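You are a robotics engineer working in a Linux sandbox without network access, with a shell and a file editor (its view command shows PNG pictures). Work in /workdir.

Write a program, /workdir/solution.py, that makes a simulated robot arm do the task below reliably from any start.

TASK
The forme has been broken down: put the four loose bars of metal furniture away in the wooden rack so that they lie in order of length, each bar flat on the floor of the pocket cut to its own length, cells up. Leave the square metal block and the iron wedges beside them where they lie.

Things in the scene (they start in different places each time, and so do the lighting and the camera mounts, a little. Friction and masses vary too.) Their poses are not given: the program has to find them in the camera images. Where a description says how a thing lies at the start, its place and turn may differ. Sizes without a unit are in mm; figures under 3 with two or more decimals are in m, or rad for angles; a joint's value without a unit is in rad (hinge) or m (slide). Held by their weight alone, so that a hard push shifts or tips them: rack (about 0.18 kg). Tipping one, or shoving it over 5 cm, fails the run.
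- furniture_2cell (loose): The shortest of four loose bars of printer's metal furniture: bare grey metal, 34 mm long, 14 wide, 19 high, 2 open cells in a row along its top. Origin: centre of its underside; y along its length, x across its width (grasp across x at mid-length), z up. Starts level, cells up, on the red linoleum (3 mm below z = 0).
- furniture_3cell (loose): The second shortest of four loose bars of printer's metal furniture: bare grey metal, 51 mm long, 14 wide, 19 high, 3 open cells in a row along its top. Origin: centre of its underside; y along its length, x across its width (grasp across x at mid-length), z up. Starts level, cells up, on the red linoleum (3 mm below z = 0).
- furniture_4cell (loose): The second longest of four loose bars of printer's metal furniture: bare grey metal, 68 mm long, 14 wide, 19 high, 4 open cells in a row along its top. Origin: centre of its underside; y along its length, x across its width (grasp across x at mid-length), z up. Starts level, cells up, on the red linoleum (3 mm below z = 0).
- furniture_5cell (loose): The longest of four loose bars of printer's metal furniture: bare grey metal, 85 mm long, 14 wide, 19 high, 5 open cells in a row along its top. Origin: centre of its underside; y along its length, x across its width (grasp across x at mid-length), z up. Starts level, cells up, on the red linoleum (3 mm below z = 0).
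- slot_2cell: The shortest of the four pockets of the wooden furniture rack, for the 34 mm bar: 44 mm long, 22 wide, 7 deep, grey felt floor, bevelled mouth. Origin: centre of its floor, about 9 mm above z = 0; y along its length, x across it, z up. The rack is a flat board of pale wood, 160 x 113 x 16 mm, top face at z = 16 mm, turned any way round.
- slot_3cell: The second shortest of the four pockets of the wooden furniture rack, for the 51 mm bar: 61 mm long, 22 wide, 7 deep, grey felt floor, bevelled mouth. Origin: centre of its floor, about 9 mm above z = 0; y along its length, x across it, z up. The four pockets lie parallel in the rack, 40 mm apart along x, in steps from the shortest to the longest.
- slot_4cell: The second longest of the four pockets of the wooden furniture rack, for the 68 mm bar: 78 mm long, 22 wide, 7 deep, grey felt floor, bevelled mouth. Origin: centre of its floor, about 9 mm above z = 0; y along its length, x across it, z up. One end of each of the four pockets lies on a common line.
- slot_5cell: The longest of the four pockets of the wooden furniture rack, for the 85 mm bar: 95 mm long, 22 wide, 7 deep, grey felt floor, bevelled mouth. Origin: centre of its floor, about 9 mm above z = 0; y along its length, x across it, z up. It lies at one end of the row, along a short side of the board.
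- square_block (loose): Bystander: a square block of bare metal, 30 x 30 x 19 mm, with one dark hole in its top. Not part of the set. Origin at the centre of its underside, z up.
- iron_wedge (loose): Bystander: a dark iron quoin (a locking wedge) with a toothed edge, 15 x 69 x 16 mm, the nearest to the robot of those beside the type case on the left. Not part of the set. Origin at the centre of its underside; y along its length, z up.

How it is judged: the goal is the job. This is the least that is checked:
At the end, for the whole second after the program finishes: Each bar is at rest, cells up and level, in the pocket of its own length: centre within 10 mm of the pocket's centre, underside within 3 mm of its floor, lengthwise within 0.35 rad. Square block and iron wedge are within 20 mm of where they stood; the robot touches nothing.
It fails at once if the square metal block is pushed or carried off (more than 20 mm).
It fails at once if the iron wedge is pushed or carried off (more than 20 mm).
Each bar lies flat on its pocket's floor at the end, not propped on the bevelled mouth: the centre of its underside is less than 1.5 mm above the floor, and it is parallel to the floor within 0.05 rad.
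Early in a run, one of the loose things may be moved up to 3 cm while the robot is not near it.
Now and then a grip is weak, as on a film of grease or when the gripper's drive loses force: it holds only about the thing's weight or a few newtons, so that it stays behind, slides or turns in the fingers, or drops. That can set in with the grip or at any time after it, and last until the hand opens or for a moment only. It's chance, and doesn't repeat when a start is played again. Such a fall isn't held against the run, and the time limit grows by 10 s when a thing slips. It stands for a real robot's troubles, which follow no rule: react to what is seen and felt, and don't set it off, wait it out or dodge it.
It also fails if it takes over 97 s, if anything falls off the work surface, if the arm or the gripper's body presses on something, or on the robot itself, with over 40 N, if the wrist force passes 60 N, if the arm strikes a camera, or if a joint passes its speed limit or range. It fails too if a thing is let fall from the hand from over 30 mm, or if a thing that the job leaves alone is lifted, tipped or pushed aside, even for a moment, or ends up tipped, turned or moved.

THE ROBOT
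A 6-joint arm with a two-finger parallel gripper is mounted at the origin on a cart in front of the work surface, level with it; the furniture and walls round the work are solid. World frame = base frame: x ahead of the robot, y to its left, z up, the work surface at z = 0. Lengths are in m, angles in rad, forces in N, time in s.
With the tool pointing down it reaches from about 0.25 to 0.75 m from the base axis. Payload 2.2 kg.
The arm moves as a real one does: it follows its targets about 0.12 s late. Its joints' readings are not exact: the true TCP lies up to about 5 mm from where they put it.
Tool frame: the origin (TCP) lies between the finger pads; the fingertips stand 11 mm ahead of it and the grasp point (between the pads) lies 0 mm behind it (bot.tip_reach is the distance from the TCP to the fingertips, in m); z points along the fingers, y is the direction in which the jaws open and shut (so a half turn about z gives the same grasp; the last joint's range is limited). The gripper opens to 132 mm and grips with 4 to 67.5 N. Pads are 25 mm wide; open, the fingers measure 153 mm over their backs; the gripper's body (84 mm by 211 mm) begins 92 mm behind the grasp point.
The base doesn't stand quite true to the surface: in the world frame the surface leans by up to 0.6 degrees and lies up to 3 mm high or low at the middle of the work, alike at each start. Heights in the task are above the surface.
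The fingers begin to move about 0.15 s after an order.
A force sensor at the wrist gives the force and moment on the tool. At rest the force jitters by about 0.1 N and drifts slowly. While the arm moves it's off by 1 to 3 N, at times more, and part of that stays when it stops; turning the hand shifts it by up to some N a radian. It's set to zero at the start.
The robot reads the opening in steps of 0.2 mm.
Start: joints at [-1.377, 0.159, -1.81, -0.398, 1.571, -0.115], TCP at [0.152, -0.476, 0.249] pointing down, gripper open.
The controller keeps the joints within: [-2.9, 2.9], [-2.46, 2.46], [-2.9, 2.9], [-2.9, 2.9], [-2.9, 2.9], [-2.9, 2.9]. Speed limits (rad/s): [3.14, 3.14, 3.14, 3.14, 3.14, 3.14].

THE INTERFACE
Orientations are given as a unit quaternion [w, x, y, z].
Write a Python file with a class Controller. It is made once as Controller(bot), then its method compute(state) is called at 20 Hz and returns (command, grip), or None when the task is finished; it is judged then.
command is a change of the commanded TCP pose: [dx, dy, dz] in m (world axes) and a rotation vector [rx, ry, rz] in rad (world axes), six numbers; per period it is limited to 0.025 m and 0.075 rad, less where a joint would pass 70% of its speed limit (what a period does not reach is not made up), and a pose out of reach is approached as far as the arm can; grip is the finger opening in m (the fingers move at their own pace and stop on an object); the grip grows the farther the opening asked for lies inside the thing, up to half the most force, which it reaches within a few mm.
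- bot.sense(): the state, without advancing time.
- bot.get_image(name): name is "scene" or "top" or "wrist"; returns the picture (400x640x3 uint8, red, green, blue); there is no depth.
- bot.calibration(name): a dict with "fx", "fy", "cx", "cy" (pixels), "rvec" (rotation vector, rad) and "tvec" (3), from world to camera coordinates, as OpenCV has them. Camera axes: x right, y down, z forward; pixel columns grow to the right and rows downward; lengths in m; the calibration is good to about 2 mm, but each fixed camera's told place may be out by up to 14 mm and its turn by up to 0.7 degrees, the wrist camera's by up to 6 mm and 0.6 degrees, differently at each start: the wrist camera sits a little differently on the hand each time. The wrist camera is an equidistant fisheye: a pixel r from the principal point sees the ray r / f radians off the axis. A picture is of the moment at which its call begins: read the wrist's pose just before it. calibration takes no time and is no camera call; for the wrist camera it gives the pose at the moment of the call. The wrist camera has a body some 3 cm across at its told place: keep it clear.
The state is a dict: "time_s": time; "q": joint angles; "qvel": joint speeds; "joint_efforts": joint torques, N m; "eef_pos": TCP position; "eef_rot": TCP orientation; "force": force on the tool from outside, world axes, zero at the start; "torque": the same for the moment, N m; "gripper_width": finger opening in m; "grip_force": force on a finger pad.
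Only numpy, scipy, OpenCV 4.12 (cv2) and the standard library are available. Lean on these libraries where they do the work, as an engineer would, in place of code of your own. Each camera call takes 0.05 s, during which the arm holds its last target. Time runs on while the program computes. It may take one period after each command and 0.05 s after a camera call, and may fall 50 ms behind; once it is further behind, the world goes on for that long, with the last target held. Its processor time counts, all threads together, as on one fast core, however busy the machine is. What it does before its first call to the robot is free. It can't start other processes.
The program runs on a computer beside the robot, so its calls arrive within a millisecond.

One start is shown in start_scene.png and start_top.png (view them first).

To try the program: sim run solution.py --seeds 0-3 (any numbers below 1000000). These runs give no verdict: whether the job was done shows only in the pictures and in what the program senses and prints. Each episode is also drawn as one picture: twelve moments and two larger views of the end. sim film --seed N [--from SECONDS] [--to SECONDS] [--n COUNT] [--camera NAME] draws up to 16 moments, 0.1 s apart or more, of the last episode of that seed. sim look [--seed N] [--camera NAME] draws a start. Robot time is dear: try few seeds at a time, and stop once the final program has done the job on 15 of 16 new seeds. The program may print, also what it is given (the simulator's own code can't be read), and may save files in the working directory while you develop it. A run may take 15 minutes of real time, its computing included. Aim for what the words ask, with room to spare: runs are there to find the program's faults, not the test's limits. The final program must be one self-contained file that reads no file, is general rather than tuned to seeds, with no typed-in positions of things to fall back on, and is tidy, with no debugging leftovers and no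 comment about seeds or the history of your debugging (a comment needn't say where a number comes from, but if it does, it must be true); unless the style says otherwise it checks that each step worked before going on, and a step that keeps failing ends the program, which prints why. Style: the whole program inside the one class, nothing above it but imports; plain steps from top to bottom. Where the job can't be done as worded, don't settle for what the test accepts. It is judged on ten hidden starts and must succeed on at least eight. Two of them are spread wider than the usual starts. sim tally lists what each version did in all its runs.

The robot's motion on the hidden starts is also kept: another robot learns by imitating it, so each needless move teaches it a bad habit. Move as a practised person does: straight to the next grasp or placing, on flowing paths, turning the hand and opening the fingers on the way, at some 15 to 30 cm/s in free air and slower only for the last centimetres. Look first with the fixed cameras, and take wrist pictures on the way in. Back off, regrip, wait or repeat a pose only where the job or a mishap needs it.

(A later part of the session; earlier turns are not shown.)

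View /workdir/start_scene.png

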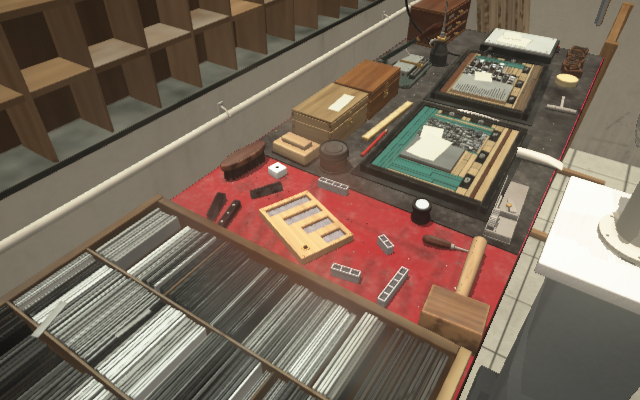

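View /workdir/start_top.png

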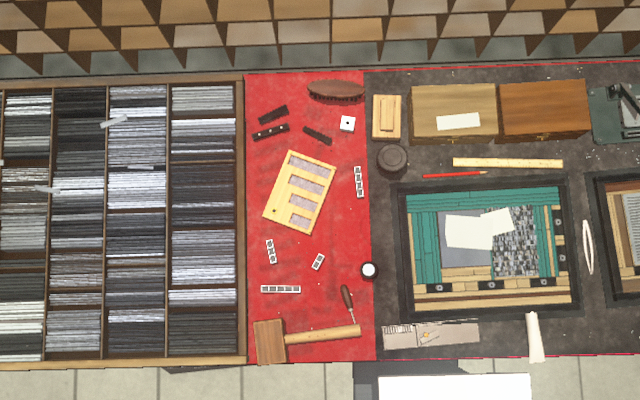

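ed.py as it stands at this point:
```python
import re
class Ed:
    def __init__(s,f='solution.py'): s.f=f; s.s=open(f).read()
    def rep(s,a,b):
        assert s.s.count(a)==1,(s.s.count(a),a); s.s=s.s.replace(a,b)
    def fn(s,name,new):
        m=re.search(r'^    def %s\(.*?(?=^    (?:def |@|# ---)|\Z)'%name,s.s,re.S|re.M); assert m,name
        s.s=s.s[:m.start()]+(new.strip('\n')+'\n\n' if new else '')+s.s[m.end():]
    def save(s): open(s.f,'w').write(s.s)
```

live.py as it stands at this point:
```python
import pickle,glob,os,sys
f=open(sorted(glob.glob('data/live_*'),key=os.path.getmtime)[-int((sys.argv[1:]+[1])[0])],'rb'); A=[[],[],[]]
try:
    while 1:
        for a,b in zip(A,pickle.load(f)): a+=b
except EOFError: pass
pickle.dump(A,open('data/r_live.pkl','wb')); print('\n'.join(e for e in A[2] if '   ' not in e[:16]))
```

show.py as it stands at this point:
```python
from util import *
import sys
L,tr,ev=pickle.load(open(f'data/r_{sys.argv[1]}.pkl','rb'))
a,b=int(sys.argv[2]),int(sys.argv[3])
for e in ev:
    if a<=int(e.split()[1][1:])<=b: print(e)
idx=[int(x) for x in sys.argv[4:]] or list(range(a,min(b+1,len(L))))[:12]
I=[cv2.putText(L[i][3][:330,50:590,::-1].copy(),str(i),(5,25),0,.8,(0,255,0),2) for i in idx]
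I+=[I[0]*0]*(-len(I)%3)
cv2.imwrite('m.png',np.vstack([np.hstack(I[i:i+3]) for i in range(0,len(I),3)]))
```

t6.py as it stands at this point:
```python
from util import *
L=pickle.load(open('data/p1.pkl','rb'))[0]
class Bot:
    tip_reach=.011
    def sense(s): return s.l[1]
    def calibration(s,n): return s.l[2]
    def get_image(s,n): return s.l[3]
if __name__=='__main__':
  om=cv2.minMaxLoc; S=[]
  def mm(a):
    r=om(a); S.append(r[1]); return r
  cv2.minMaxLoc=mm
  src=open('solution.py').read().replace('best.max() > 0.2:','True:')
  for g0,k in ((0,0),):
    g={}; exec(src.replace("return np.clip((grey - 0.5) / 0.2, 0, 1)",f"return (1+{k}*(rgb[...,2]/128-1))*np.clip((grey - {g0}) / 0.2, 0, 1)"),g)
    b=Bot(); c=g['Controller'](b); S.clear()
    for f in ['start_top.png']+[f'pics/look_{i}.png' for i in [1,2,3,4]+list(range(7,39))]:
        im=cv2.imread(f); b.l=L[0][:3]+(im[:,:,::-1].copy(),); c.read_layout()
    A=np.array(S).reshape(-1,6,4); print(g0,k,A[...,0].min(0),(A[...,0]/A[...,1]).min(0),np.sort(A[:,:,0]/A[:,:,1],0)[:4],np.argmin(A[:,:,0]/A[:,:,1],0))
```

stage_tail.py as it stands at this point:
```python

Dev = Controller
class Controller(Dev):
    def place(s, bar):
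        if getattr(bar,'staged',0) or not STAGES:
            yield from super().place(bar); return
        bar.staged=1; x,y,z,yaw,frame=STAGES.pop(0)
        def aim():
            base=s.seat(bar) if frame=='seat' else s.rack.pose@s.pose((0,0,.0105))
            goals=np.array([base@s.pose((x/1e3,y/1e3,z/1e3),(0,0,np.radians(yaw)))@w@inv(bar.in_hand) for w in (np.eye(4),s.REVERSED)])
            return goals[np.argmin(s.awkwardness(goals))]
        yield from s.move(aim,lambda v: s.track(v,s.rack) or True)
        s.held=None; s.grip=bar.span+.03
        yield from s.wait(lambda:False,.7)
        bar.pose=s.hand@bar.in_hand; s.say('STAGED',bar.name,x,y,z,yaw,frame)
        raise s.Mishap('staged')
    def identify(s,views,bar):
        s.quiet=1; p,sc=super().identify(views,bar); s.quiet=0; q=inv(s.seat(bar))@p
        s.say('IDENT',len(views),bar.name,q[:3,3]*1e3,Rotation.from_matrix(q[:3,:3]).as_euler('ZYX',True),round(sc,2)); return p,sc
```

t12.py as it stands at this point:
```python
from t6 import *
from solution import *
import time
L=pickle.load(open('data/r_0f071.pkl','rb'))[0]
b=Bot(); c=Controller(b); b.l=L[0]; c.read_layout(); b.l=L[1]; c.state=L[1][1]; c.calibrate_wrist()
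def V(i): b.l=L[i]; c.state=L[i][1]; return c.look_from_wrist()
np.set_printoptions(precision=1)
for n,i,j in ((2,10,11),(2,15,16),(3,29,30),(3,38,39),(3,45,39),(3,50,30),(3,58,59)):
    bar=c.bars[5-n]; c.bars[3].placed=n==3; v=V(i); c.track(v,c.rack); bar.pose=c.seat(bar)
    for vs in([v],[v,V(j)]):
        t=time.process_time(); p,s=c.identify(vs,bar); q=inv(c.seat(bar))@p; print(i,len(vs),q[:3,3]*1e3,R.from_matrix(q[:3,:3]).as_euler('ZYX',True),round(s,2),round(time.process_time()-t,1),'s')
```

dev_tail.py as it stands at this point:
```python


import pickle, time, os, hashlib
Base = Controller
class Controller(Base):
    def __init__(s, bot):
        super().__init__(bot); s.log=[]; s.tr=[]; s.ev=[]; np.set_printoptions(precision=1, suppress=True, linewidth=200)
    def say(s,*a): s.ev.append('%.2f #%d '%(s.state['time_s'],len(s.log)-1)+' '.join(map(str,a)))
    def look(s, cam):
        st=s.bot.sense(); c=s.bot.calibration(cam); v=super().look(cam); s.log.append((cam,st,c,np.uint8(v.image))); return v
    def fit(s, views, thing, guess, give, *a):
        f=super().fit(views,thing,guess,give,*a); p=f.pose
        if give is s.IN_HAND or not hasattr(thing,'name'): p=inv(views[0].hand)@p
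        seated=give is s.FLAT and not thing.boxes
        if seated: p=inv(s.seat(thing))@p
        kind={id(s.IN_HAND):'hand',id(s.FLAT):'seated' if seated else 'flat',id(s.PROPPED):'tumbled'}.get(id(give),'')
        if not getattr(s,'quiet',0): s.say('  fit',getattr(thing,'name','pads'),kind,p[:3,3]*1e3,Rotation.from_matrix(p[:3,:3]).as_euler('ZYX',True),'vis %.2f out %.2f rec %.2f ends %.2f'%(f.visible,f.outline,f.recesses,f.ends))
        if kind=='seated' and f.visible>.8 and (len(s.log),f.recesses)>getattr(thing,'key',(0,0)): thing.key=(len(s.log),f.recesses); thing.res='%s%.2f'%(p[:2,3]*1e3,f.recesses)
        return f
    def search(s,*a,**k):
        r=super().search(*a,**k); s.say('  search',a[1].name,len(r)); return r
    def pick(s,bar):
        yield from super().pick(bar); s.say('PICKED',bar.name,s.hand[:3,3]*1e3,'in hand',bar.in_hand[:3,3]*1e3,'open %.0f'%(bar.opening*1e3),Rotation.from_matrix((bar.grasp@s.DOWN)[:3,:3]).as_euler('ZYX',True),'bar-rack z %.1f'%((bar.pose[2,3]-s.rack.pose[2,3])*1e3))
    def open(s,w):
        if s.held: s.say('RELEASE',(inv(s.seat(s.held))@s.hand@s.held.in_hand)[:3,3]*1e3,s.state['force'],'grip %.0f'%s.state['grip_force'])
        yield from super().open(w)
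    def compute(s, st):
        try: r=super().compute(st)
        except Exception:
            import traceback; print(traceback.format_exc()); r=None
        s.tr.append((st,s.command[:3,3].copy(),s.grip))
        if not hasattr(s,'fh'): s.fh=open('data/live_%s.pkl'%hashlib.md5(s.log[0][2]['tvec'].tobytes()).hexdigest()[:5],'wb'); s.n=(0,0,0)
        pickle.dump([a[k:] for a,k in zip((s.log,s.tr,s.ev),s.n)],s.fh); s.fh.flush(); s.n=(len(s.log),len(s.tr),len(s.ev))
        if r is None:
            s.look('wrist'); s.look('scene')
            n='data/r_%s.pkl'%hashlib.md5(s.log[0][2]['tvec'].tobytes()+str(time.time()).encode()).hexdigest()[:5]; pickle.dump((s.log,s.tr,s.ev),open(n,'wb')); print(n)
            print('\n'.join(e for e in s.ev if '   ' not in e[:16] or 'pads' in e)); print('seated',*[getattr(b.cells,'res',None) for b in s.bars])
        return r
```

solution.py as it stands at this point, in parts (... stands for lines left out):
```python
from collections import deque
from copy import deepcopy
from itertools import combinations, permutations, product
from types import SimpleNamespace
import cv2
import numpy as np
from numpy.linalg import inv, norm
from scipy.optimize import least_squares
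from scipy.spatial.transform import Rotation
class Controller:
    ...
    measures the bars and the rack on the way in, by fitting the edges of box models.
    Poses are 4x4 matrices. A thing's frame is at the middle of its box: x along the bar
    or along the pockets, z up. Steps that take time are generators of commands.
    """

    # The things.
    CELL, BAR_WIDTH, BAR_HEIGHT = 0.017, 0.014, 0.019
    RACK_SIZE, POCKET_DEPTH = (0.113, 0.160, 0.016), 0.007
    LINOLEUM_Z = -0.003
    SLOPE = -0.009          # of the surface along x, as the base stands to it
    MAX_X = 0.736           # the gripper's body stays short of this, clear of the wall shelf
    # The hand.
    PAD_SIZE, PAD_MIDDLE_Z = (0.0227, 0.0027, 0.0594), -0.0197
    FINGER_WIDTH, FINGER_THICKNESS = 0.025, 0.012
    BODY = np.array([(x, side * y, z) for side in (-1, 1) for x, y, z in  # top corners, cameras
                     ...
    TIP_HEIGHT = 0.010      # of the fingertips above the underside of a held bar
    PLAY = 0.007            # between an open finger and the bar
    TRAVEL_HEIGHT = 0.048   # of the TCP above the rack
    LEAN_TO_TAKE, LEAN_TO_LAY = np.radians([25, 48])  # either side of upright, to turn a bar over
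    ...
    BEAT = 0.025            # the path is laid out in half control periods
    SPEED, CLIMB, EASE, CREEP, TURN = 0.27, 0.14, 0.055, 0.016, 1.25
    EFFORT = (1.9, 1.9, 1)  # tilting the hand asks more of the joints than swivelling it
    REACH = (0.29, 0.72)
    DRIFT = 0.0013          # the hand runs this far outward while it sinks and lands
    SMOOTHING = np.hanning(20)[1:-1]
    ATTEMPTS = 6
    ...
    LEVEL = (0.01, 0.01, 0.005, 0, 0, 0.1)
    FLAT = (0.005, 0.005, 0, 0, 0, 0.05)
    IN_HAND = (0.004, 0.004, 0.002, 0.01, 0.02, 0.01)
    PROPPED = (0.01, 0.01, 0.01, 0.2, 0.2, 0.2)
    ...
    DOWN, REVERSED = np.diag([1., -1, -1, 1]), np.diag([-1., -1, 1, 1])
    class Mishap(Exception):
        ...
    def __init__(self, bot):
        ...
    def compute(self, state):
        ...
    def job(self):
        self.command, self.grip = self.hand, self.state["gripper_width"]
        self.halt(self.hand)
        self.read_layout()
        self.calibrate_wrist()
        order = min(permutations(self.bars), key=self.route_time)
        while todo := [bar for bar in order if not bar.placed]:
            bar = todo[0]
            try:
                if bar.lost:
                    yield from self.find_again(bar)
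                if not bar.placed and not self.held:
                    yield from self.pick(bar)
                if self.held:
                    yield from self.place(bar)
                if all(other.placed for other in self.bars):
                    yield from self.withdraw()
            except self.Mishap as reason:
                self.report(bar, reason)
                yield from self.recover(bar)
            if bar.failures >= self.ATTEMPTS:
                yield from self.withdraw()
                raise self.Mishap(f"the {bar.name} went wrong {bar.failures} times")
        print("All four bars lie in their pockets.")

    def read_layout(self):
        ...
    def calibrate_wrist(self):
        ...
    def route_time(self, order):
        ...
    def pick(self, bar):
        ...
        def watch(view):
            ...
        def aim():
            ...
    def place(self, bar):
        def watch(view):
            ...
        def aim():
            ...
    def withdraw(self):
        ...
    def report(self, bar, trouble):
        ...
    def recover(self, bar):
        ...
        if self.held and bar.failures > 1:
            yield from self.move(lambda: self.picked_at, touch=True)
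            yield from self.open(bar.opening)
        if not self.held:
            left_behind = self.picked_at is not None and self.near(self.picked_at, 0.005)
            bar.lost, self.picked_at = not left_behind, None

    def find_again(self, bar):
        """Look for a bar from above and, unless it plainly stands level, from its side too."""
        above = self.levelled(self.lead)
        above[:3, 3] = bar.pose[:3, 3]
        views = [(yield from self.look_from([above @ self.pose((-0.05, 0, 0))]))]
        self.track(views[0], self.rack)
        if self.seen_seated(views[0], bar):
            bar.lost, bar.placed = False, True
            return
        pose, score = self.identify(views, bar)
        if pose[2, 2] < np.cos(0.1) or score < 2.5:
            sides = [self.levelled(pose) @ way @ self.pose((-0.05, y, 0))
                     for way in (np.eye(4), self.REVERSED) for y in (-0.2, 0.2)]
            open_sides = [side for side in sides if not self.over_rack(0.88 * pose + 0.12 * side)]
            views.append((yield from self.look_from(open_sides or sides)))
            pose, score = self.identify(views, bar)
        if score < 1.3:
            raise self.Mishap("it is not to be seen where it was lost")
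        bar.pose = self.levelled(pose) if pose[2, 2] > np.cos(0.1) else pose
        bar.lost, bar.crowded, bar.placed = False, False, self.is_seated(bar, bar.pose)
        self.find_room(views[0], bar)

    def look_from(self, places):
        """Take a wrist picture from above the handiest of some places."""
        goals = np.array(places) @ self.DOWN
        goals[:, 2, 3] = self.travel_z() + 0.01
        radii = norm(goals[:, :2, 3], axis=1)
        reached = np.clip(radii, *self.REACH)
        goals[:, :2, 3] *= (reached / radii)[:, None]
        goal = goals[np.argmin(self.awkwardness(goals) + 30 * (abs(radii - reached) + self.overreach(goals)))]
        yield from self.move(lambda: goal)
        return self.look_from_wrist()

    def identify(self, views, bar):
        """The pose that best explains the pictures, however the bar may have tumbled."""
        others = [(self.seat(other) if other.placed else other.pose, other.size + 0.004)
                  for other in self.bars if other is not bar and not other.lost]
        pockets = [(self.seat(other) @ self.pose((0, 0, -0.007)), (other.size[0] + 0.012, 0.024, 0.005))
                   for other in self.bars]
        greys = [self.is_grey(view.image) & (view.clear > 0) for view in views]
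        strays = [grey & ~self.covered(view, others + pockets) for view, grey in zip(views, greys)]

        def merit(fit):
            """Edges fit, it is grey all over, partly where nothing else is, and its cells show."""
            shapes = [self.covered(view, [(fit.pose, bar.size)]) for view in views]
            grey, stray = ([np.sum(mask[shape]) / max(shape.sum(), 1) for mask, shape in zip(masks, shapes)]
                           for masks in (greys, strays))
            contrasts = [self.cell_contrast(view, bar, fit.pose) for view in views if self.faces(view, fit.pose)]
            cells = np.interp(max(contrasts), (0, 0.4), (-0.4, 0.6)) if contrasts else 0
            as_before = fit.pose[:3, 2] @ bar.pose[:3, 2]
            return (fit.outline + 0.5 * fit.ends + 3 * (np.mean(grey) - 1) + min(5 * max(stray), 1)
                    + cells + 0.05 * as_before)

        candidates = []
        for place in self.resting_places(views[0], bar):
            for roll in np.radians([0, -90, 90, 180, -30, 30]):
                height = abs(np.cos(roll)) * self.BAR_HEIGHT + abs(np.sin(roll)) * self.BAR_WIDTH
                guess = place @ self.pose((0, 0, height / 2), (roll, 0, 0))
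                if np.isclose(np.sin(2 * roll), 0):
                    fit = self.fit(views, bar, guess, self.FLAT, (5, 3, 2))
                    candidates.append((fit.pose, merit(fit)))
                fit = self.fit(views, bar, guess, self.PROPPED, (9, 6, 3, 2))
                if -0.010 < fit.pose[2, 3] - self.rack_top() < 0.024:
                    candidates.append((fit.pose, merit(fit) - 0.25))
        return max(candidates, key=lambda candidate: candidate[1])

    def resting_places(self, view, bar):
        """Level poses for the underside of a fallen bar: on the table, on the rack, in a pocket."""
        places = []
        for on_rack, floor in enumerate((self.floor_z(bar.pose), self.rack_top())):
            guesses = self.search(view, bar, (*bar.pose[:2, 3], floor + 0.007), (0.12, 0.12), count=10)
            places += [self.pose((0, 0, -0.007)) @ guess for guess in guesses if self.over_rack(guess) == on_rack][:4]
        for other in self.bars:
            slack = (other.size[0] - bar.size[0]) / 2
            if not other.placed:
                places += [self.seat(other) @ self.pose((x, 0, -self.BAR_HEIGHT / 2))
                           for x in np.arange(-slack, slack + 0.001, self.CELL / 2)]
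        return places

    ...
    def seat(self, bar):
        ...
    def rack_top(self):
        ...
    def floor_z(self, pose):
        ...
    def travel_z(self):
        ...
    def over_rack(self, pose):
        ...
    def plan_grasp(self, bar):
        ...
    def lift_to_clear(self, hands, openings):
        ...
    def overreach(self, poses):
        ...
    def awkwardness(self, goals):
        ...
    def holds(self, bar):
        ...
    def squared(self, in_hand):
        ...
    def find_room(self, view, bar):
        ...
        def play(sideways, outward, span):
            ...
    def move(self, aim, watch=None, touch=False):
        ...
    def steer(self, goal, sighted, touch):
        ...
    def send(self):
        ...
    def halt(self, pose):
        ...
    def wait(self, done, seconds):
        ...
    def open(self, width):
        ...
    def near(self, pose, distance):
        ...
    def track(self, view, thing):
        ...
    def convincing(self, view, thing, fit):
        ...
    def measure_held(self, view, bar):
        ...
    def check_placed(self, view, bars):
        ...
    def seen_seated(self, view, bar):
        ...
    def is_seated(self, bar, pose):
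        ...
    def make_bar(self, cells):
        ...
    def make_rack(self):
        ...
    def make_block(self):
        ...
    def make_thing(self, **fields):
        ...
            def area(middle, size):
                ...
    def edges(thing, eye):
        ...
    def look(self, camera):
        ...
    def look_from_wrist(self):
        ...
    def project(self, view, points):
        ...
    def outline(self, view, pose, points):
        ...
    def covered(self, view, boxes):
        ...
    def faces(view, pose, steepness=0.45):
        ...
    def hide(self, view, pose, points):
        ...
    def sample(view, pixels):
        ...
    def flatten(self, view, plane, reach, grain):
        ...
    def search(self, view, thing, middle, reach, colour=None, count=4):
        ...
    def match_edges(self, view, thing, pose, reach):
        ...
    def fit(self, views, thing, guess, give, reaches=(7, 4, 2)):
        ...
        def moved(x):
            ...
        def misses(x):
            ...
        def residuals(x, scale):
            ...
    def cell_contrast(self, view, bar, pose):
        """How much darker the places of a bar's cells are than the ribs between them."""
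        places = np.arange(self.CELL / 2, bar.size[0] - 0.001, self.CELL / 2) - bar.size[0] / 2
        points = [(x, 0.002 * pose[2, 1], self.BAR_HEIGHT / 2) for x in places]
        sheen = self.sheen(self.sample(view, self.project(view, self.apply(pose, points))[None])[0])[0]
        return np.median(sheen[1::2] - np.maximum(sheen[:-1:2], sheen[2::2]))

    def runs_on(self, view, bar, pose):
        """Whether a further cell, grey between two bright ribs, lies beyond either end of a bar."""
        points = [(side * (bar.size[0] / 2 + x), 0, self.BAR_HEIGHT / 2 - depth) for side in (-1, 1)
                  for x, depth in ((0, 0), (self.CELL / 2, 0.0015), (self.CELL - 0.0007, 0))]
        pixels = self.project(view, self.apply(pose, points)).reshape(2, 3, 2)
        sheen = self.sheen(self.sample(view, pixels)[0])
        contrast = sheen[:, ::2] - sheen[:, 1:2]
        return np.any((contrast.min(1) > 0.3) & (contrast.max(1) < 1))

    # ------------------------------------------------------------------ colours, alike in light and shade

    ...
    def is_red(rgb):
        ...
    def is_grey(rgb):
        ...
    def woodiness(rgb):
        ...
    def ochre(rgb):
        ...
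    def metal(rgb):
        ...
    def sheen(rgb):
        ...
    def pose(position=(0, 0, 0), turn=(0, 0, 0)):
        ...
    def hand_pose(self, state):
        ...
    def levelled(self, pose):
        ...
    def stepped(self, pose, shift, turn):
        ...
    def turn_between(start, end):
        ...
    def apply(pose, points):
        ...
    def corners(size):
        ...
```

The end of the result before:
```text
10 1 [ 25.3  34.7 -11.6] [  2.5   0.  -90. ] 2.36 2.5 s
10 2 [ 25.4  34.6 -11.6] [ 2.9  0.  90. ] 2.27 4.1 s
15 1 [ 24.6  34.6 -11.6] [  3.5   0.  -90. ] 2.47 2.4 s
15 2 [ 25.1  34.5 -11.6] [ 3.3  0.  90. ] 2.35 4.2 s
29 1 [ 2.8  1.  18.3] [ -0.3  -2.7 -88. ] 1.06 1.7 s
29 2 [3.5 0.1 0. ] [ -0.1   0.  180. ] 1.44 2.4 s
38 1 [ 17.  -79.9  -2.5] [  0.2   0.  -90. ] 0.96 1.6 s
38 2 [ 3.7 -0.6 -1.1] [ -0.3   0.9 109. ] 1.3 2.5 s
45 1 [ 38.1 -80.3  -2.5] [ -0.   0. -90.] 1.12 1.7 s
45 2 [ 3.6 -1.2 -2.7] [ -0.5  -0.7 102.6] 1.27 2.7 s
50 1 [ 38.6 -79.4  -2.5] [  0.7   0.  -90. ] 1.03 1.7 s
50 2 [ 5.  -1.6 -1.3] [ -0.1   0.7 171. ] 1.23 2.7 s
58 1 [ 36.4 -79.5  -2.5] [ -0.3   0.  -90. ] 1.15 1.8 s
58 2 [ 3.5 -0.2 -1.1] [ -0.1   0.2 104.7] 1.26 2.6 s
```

```bash
cd /workdir; cat > t13.py <<'E'
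exec(open('t12.py').read().split('for n,i,j')[0])
out=[]
for i,j in((29,30),(45,39)):
  bar=c.bars[2]; v=V(i); c.track(v,c.rack); vs=[v,V(j)]; row=[]
  f=c.fit([vs[1]],c.rack,c.rack.pose,c.PROPPED); print('rack in 2nd view',(inv(c.rack.pose)@f.pose)[:3,3]*1e3,R.from_matrix(f.pose[:3,:3]).as_euler('ZYX',True),f.outline,f.recesses)
  for roll,h in((90,.014),(180,.019)):
    g=c.seat(bar)@c.pose((0,0,(h-.019)/2),(np.radians(roll),0,0)); f=c.fit(vs,bar,g,c.FLAT,(5,3,2))
    print(roll,(inv(c.seat(bar))@f.pose)[:3,3]*1e3,f.outline,f.ends)
    for w in vs:
        s=9; im=cv2.resize(np.uint8(w.image)[:,:,::-1],None,fx=s,fy=s,interpolation=cv2.INTER_NEAREST)
        P=c.project(w,c.apply(f.pose,c.corners(bar.size))); cv2.polylines(im,[cv2.convexHull(np.int32((P+.5)*s))],1,(0,200,0))
        row.append(cv2.getRectSubPix(im,(400,800),tuple(map(float,P.mean(0)*s))))
  out.append(np.hstack(row))
cv2.imwrite('m.png',np.vstack(out))
E
python3 t13.py
```

View /workdir/m.png

```text
rack in 2nd view [0.4 0.7 1.2] [119.7   1.2   1. ] 1.0 0.8333333333333334
90 [ 3.6 -1.5 -2.5] 0.4634146341463415 0.3392857142857143
180 [3.5 0.1 0. ] 0.5304878048780488 0.32142857142857145
rack in 2nd view [0.3 1.3 0.2] [119.7   1.1   1.1] 1.0 0.8333333333333334
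90 [ 3.7 -2.  -2.5] 0.4817073170731707 0.3392857142857143
180 [ 3.9 -1.7  0. ] 0.39634146341463417 0.39285714285714285
```

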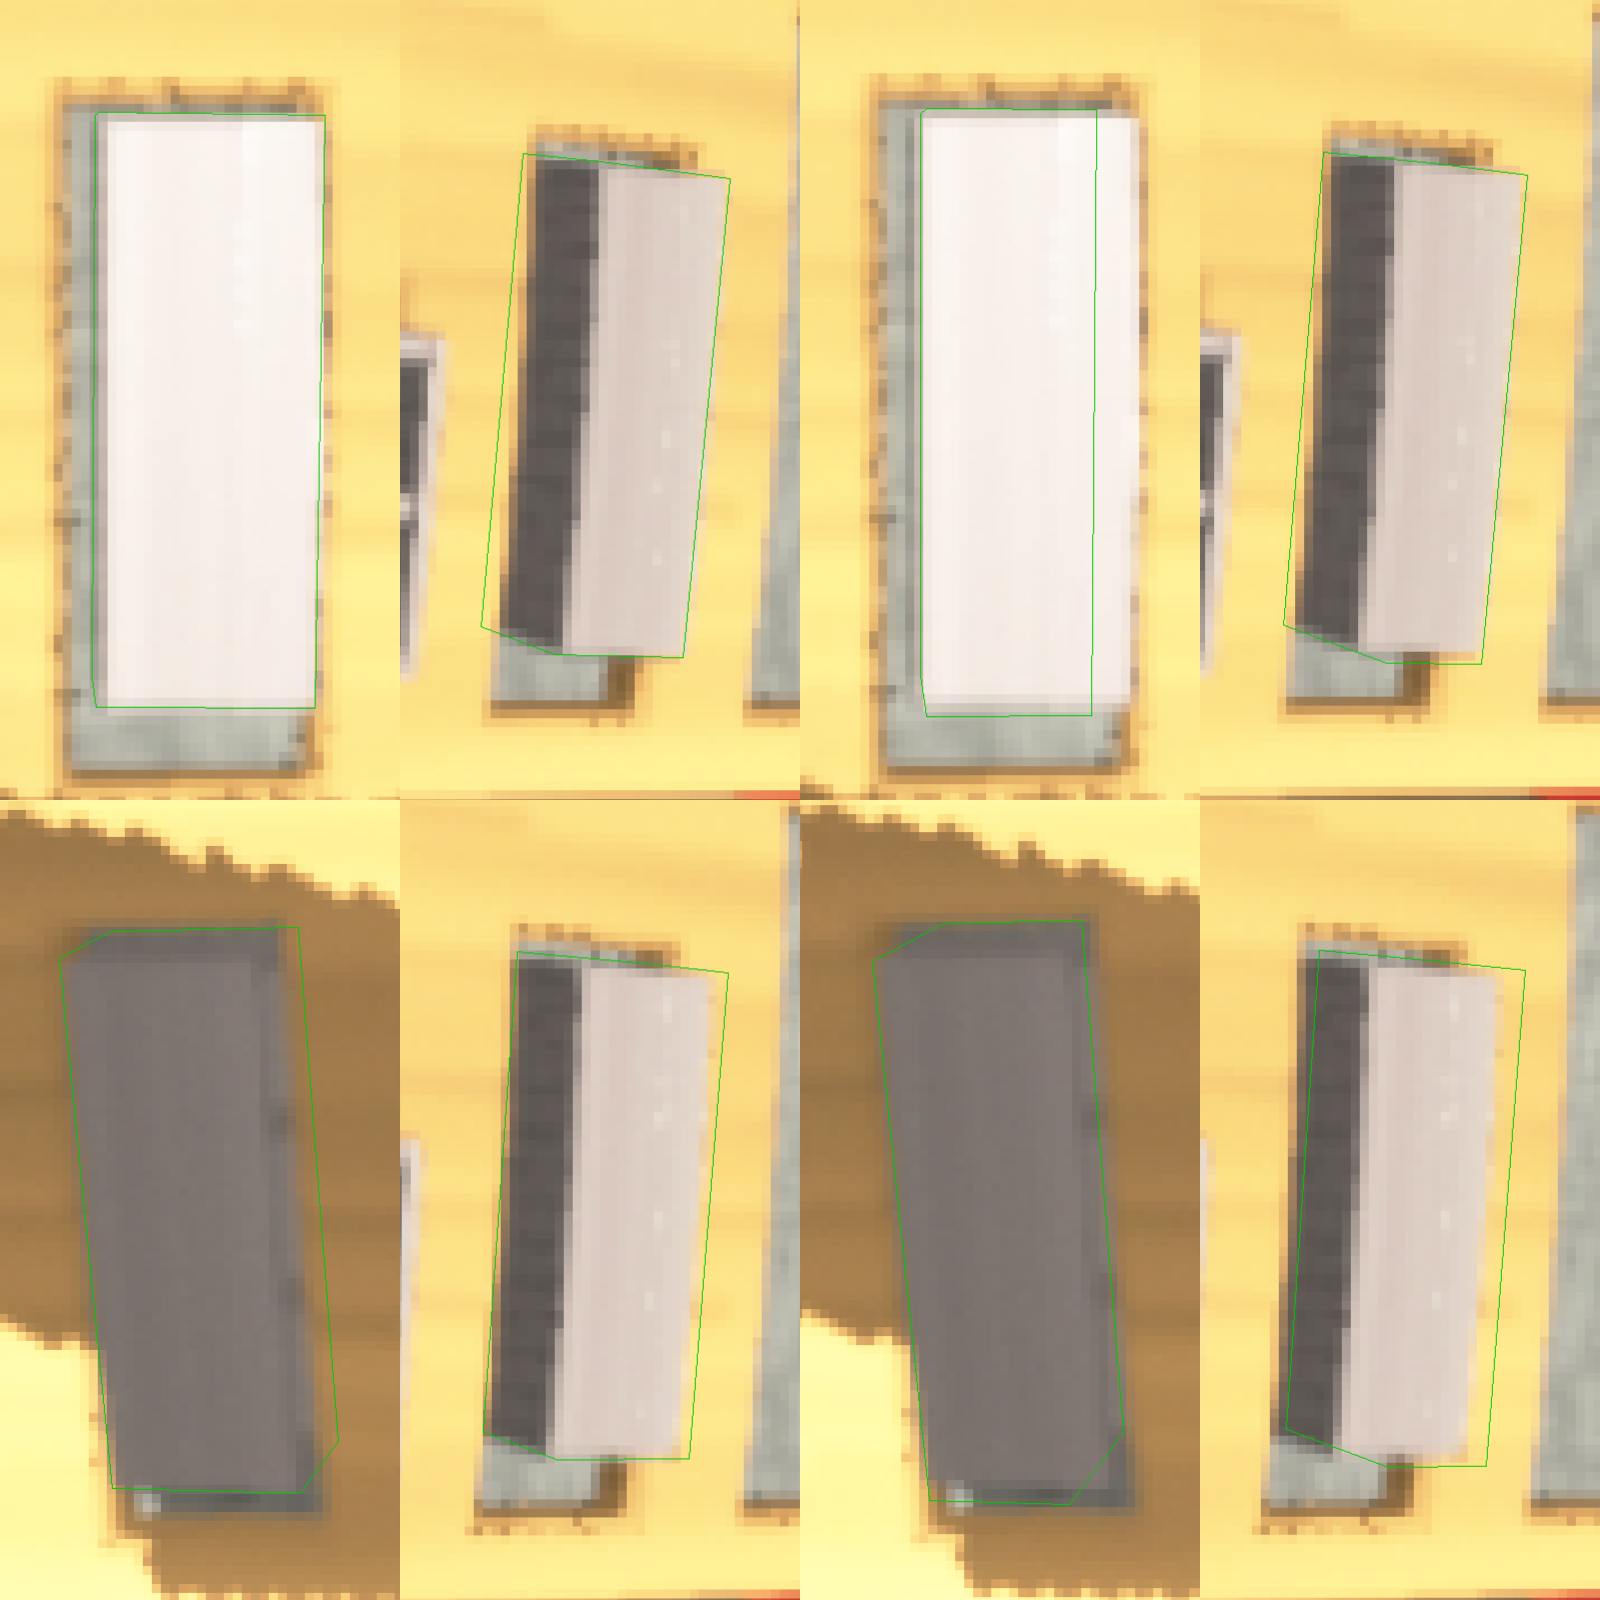

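```bash
cd /workdir; python3 - <<'E'
from ed import Ed
e=Ed()
a=e.s.index("        def merit(fit):"); b=e.s.index("    def resting_places")
e.s=e.s[:a]+'''        def judged(fit, size, pose, handicap=0):
            """A good fit is grey all over, partly where nothing else is, and has cells where they show."""
            shapes = [self.covered(view, [(fit.pose, size)]) for view in views]
            grey, stray = ([np.sum(mask[shape]) / max(shape.sum(), 1) for mask, shape in zip(masks, shapes)]
                           for masks in (greys, strays))
            contrasts = [self.cell_contrast(view, bar, pose) for view in views if self.faces(view, pose)]
            cells = np.interp(max(contrasts), (0, 0.4), (-0.4, 0.6)) if contrasts else 0
            as_before = pose[:3, 2] @ bar.pose[:3, 2]
            return SimpleNamespace(pose=pose, score=fit.outline + 0.5 * fit.ends + 3 * (np.mean(grey) - 1)
                                   + min(4 * max(stray), 1) + cells + 0.05 * as_before - handicap)

        # Lying flat, a bar is known by its bright upper face; propped up, by its whole outline.
        flat = []
        for place, (width, height, rolls) in product(self.resting_places(views[0], bar), self.LIES):
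            face = SimpleNamespace(size=np.array([bar.size[0], width, 0]), colour=self.sheen,
                                   boxes=bar.boxes, recesses=[])
            fit = self.fit(views, face, place @ self.pose((0, 0, height)), self.FLAT, (5, 3, 2))
            flat += [judged(fit, face.size, fit.pose @ self.pose((0, 0, -height / 2), (roll, 0, 0))) for roll in rolls]
        flat.sort(key=lambda candidate: -candidate.score)
        fits = [self.fit(views, bar, self.levelled(candidate.pose) @ self.pose(turn=(roll, 0, 0)), self.PROPPED, (9, 5, 2))
                for candidate in flat[:4] for roll in np.radians([0, -35, 35, -90, 90])]
        propped = [judged(fit, bar.size, fit.pose, 0.2) for fit in fits
                   if -0.010 < fit.pose[2, 3] - self.rack_top() < 0.024]
        return max(flat + propped, key=lambda candidate: candidate.score)

'''+e.s[b:]
e.rep("    RACK_SIZE,","    LIES = [(BAR_WIDTH, BAR_HEIGHT, (0, np.pi)), (BAR_HEIGHT, BAR_WIDTH, (-np.pi / 2, np.pi / 2))]  # with their rolls\n    RACK_SIZE,")
e.fn("find_again",'''
    def find_again(self, bar):
        """Look for a bar from above and, unless it plainly stands level, from its side too."""
        above = self.levelled(self.lead)
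        above[:3, 3] = bar.pose[:3, 3]
        views = [(yield from self.look_from([above @ self.pose((-0.06, 0, 0))]))]
        self.track(views[0], self.rack)
        if self.seen_seated(views[0], bar):
            bar.lost, bar.placed = False, True
            return
        found = self.identify(views, bar)
        if found.pose[2, 2] < np.cos(0.1) or found.score < 2.5:
            level = self.levelled(found.pose)
            sides = [side for side in (-1, 1) if not self.over_rack(level @ self.pose((0, side * 0.024, 0)))]
            views.append((yield from self.look_from([
                level @ self.pose((0, side * 0.2, 0)) @ way @ self.pose((-0.06, 0, 0))
                for side in sides or (-1, 1) for way in (np.eye(4), self.REVERSED)])))
            # The rack ties the two pictures together more exactly than the arm's joints do.
            for view in views:
                fit = self.fit([view], self.rack, self.rack.pose, self.LEVEL)
                if self.convincing(view, self.rack, fit) and self.over_rack(level):
                    view.from_world = view.from_world @ fit.pose @ inv(self.rack.pose)
            found = self.identify(views, bar)
        if found.score < 1.3:
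            raise self.Mishap("it is not to be seen where it was lost")
        bar.pose = self.levelled(found.pose) if found.pose[2, 2] > np.cos(0.1) else found.pose
        bar.lost, bar.crowded, bar.placed = False, False, self.is_seated(bar, bar.pose)
        self.find_room(views[0], bar)
''')
e.save()
e=Ed('stage_tail.py'); e.rep("p,sc=super().identify(views,bar);","r=super().identify(views,bar); p,sc=r.pose,r.score;"); e.rep("return p,sc","return r"); e.save()
E
sed -i 's/p,s=c.identify(vs,bar)/r=c.identify(vs,bar); p,s=r.pose,r.score/; s/^    for vs in(\[v\],\[v,V(j)\]):/    w=V(j); w.from_world=w.from_world@c.fit([w],c.rack,c.rack.pose,c.LEVEL).pose@inv(c.rack.pose)\n    for vs in([v],[v,w]):/' t12.py;  OMP_NUM_THREADS=1 python3 t12.py
```

```text
10 1 [ 24.8  34.6 -11.6] [  2.2   0.  -90. ] 2.43 0.5 s
10 2 [ 24.8  34.6 -11.6] [ 2.6  0.  90. ] 2.43 0.8 s
15 1 [ 24.6  34.2 -11.6] [  3.7   0.  -90. ] 2.43 0.5 s
15 2 [ 24.8  34.2 -11.6] [ 3.4  0.  90. ] 2.45 0.8 s
29 1 [ 20.1 -37.3  -2.5] [  0.1   0.  -90. ] 1.03 0.4 s
29 2 [ 3.4 -1.5 -2.5] [ 0.1  0.  90. ] 2.17 0.7 s
38 1 [ 20.  -42.3  -2.5] [ -0.2   0.  -90. ] 1.11 0.4 s
38 2 [ 3.5 -1.8 -2.5] [-0.3  0.  90. ] 1.99 0.7 s
45 1 [ 38.6 -80.3  -2.5] [  0.   0. -90.] 1.13 0.5 s
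45 2 [ 3.1 -1.9 -2.5] [ 0.  0. 90.] 1.79 0.8 s
50 1 [  2.7 -79.5  -2.5] [ -0.1   0.  -90. ] 1.1 0.5 s
50 2 [ 3.4 -1.7 -2.5] [-0.5  0.  90. ] 1.51 0.7 s
58 1 [ 36.4 -79.5  -2.5] [ -0.3   0.  -90. ] 1.15 0.5 s
58 2 [ 3.  -1.8 -2.5] [-0.3  0.  90. ] 2.2 0.7 s
```

```bash
cd /workdir; python3 - <<'E'
from ed import Ed
e=Ed()
e.rep("as_before = pose[:3, 2] @ bar.pose[:3, 2]","as_before = 0.05 * pose[:3, 2] @ bar.pose[:3, 2] - 2 * norm((pose - bar.pose)[:2, 3])")
e.rep("0.05 * as_before - handicap","as_before - handicap")
e.save()
E
(cat solution.py dev_tail.py stage_tail.py; echo "STAGES=[(0,10,18,0,'seat'),(18,0,18,0,'seat'),(0,5,26,35,'seat'),(0,-12,26,0,'seat')]") > dev.py; sim run dev.py --seeds 5 | tee o.txt; grep -q stopped o.txt && python3 live.py
```

```text
seed 5: ran (38.17 s, 1.32 s of it while the program computed)
  peaks (forces smoothed over 0.04 s; joint_speed as a share of its limit): {'wrist_N': 34.16, 'joint_speed': 0.38}
  printed:
    7.5 s, 2-cell bar: staged.
    15.4 s, 2-cell bar: the hand met something.
    20.7 s, 2-cell bar: the hand met something.
    26.2 s, 2-cell bar: the hand met something.
    30.0 s, 2-cell bar: it slipped from the fingers.
    33.7 s, 2-cell bar: the hand met something.
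    Giving up: the 2-cell bar went wrong 6 times.
    data/r_a5c7c.pkl
    0.00 #1   fit pads  [5.  3.2 0. ] [ 0.3 -0.  -0.2] vis 1.00 out 0.96 rec 0.00 ends 0.93
    4.97 #5 PICKED 2-cell bar [344.7 410.9  18.7] in hand [-1.3  0.  13.3] open 19 [ 0.  0. -0.] bar-rack z 0.4
    7.53 #8 STAGED 2-cell bar 0 10 18 0 seat
    8.43 #9 IDENT 1 2-cell bar [119.   92.2  -9.1] [150.2   0.    0. ] 1.75
    10.19 #10 IDENT 2 2-cell bar [119.6  91.7  -9.1] [149.7   0.    0. ] 1.74
    13.37 #13 PICKED 2-cell bar [552.2 365.4  17.9] in hand [-0.3  0.  12.5] open 28 [180.   0.   0.] bar-rack z 0.9
    16.97 #16 RELEASE [135.7  83.8  -6.9] [-0.3 -1.3  5.5] grip 34
    18.67 #17 PICKED 2-cell bar [552.6 365.5  17.3] in hand [ 0.1  0.  12.6] open 28 [180.   0.   0.] bar-rack z -0.1
    22.47 #20 RELEASE [135.1  84.4 -10.5] [-1.8 -1.7  4.1] grip 34
    24.12 #21 PICKED 2-cell bar [554.  366.3  18.2] in hand [ 0.   0.  13.1] open 28 [180.   0.   0.] bar-rack z 0.1
    27.97 #24 RELEASE [137.   85.4  -9.8] [-0.9 -0.6  6.2] grip 34
    29.57 #25 PICKED 2-cell bar [556.  367.5  18.6] in hand [-0.6  0.  13.5] open 28 [180.   0.   0.] bar-rack z -0.1
    31.52 #26 PICKED 2-cell bar [553.5 365.6  16.8] in hand [-0.4  0.  12.7] open 28 [180.   0.   0.] bar-rack z -0.3
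    35.47 #29 RELEASE [135.6  84.5 -11. ] [-1.8 -1.6  4.9] grip 34
    seated None None None [2.5 1.5]0.10
seed 5 drawn, picture: /workdir/pics/film_22_5.png
1 run
```

```bash
cd /workdir; python3 show.py a5c7c 11 13 9 10 11 13 16 30 | cut -c1-120
```

View /workdir/m.png

```text
11.67 #11   fit rack  [476.4 200.2   3.9] [12.6  0.   0. ] vis 0.86 out 1.00 rec 0.79 ends 0.79
11.67 #11   fit 2-cell bar  [535.4 370.6   3.9] [162.5   0.    0. ] vis 1.00 out 0.88 rec 0.82 ends 0.69
11.67 #11   search 2-cell bar 4
11.67 #11   fit 2-cell bar  [551.  365.3   4.4] [162.5   0.    0. ] vis 1.00 out 0.85 rec 0.97 ends 0.74
11.67 #11   fit 2-cell bar flat [551.  365.4   4.3] [162.7   0.    0. ] vis 1.00 out 0.85 rec 0.95 ends 0.71
11.97 #12   fit rack  [477.3 200.8   4.5] [12.4  0.   0. ] vis 0.83 out 0.99 rec 0.73 ends 0.80
11.97 #12   fit 2-cell bar  [550.9 365.9   3.3] [162.7   0.    0. ] vis 1.00 out 0.86 rec 0.90 ends 0.86
11.97 #12   fit 2-cell bar flat [551.  365.7   4.2] [162.6   0.    0. ] vis 1.00 out 0.88 rec 0.90 ends 0.86
12.22 #13   fit rack  [477.8 201.2   4.5] [12.1  0.   0. ] vis 0.64 out 0.99 rec 0.69 ends 0.80
12.22 #13   fit 2-cell bar  [552.2 365.7   6.2] [162.   0.   0.] vis 0.89 out 0.96 rec 0.88 ends 0.89
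12.22 #13   fit 2-cell bar flat [552.  365.8   5.4] [162.   0.   0.] vis 0.89 out 0.96 rec 0.82 ends 0.81
13.37 #13 PICKED 2-cell bar [552.2 365.4  17.9] in hand [-0.3  0.  12.5] open 28 [180.   0.   0.] bar-rack z 0.9
```

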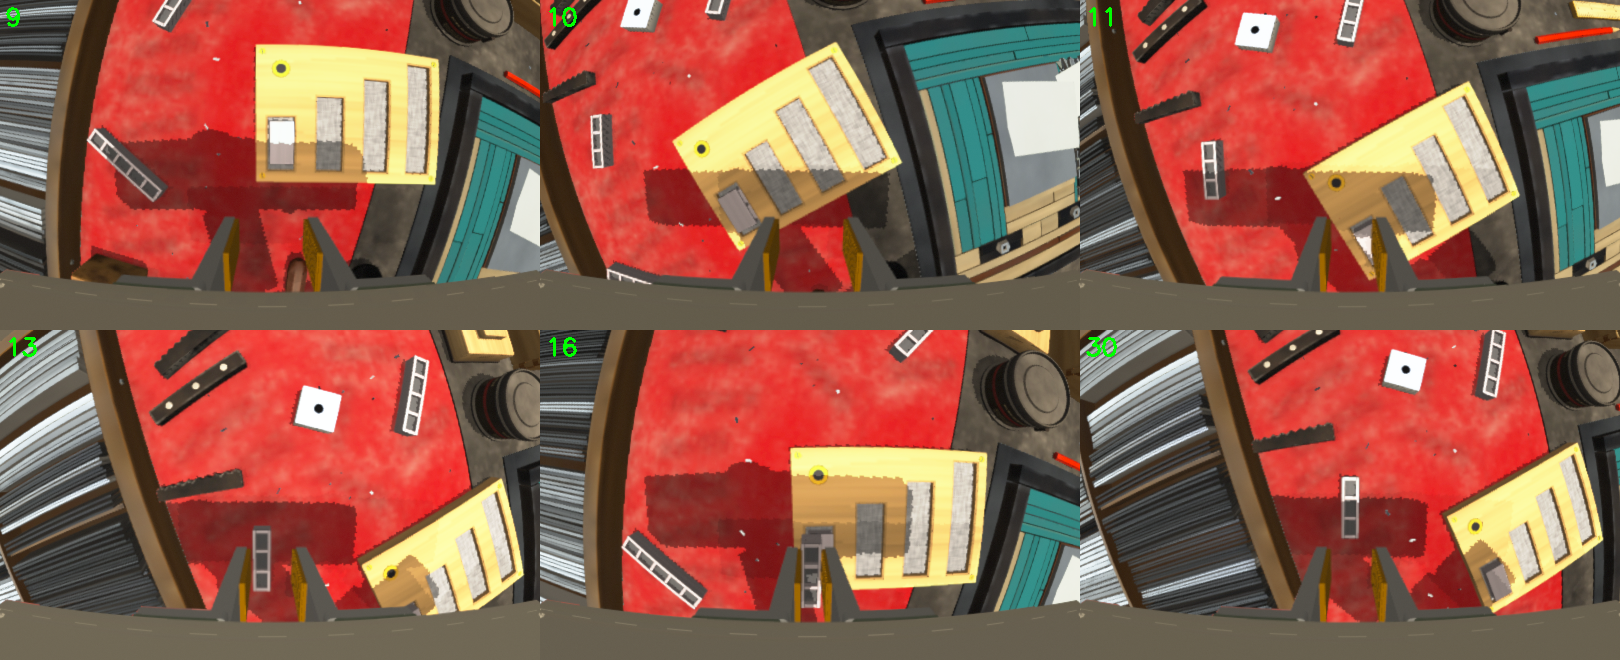

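```bash
cd /workdir; python3 - <<'E'
from ed import Ed
e=Ed()
e.fn("runs_on",'''
    def runs_on(self, view, bar, pose):
        """Whether the row of cells goes on beyond either end, so that the bar is a longer one."""
        return any(self.fit([view], bar.cells, pose @ self.pose((x, 0, 0)), self.FLAT, (2,)).ends > 0.45
                   for x in (-self.CELL, self.CELL))
''')
e.rep('''        return max(flat + propped, key''','''        return max(flat + propped, key''')
e.rep('''            as_before = 0.05''','''            taken = np.sum(shapes[0] & occupied) > 0.7 * shapes[0].sum()
            as_before = 0.05''')
e.rep("as_before - handicap)","as_before - 2 * taken - handicap)")
e.rep("        greys = [","        occupied = self.covered(views[0], others)\n        greys = [")
e.rep("other.size + 0.004)\n                  for","other.size + 0.006)\n                  for")
e.save()
e=Ed('dev_tail.py'); e.rep("and not thing.boxes","and not thing.boxes and a==((4,2),)"); e.rep("if not getattr(s,'quiet',0):","if not getattr(s,'quiet',0) and (a!=((2,),) or f.ends>.2):"); e.save()
E
cat > t14.py <<'E'
from t6 import *
from solution import *
import glob,re
# true bars: runs_on must be False; every shorter sub-match must be rejected
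tv=[];sv=[]
for f in sorted(glob.glob('data/r_*.pkl')):
    L,tr,ev=pickle.load(open(f,'rb')); b=Bot(); 
    if 'c' not in globals(): c=Controller(b)
    c.bot=b; b.l=L[1]; c.state=L[1][1]; c.calibrate_wrist()
    for e in ev:
        m=re.match(r'\S+ #(\d+)   fit (\d)-cell bar flat \[(.*?)\] \[(.*?)\]',e)
        if not m or ('a5c7c' in f or 'live' in f): continue
        i,n=int(m[1]),int(m[2]); p=c.pose(np.array(m[3].split(),float)/1e3,(0,0,np.radians(float(m[4].split()[0])))); b.l=L[i]; c.state=L[i][1]; v=c.look_from_wrist()
        g=lambda bar,p:max(c.fit([v],bar.cells,p@c.pose((x,0,0)),c.FLAT,(2,)).ends for x in(-.017,.017))
        tv.append(g(c.bars[5-n],p))
        if n>2:
            for s in(-1,1):
                bar=c.bars[6-n]; fit=c.fit([v],bar,p@c.pose((s*.0085,0,0)),c.LEVEL); sv.append((g(bar,fit.pose),fit.ends,fit.visible))
print(len(tv),np.sort(tv)[-12:]); print(len(sv)); print(np.array(sorted(sv))[:12].T)
E
python3 t14.py
(cat solution.py dev_tail.py stage_tail.py; echo "STAGES=[(0,10,18,0,'seat'),(18,0,18,0,'seat'),(0,5,26,35,'seat'),(0,-12,26,0,'seat')]") > dev.py; sim run dev.py --seeds 5 | tee o.txt; grep -q stopped o.txt && python3 live.py
```

```text
111 [0.0714 0.0714 0.0714 0.0714 0.0714 0.1429 0.1429 0.1429 0.1429 0.2143 0.2143 0.2857]
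160
[[0.3571 0.3571 0.3571 0.3571 0.3571 0.5714 0.5714 0.5714 0.625  0.6429 0.6429 0.6429]
 [0.4762 0.5714 0.5952 0.619  0.7879 0.7451 0.7843 0.8182 0.8627 0.5476 0.5952 0.619 ]
 [1.     1.     1.     1.     1.     1.     1.     1.     0.8043 1.     1.     1.    ]]
seed 5: ran (31.51 s, 4.31 s of it while the program computed)
  peaks (forces smoothed over 0.04 s; joint_speed as a share of its limit): {'wrist_N': 8.91, 'joint_speed': 0.4}
  printed:
    7.5 s, 2-cell bar: staged.
    15.0 s, 2-cell bar: the fingers did not close on its faces.
    21.9 s, 2-cell bar: the wrist camera does not show the target.
    24.4 s, 2-cell bar: the wrist camera does not show the target.
    26.9 s, 2-cell bar: the wrist camera does not show the target.
    29.4 s, 2-cell bar: the wrist camera does not show the target.
    Giving up: the 2-cell bar went wrong 6 times.
    data/r_5e11b.pkl
    0.00 #1   fit pads  [5.  3.2 0. ] [ 0.3 -0.  -0.2] vis 1.00 out 0.97 rec 0.00 ends 0.94
    4.96 #5 PICKED 2-cell bar [344.6 410.8  18.5] in hand [-1.2  0.  13.2] open 19 [ 0.  0. -0.] bar-rack z 0.3
    7.51 #8 STAGED 2-cell bar 0 10 18 0 seat
    8.41 #9 IDENT 1 2-cell bar [ 20.4 -37.   -2.5] [  0.1   0.  -90. ] 1.24
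    10.82 #10 IDENT 2 2-cell bar [ 1.4 -0.6 -2.5] [-2.6  0.  90. ] 1.57
    16.47 #11 IDENT 1 2-cell bar [118.4  92.2  -9.1] [152.1   0.    0. ] 2.36
    19.27 #12 IDENT 2 2-cell bar [118.5  92.   -9.1] [152.3   0.    0. ] 2.41
    22.82 #18 IDENT 1 2-cell bar [117.3  93.3  -5.7] [153.4  -2.6   2.3] 2.67
    25.33 #22 IDENT 1 2-cell bar [118.   93.4 -10.1] [153.9   0.    0. ] 2.81
    27.80 #26 IDENT 1 2-cell bar [117.9  93.1 -10.1] [152.8   0.    0. ] 2.71
    seated None None None [7.1 0.6]0.15
seed 5 drawn, picture: /workdir/pics/film_23_5.png
1 run
```

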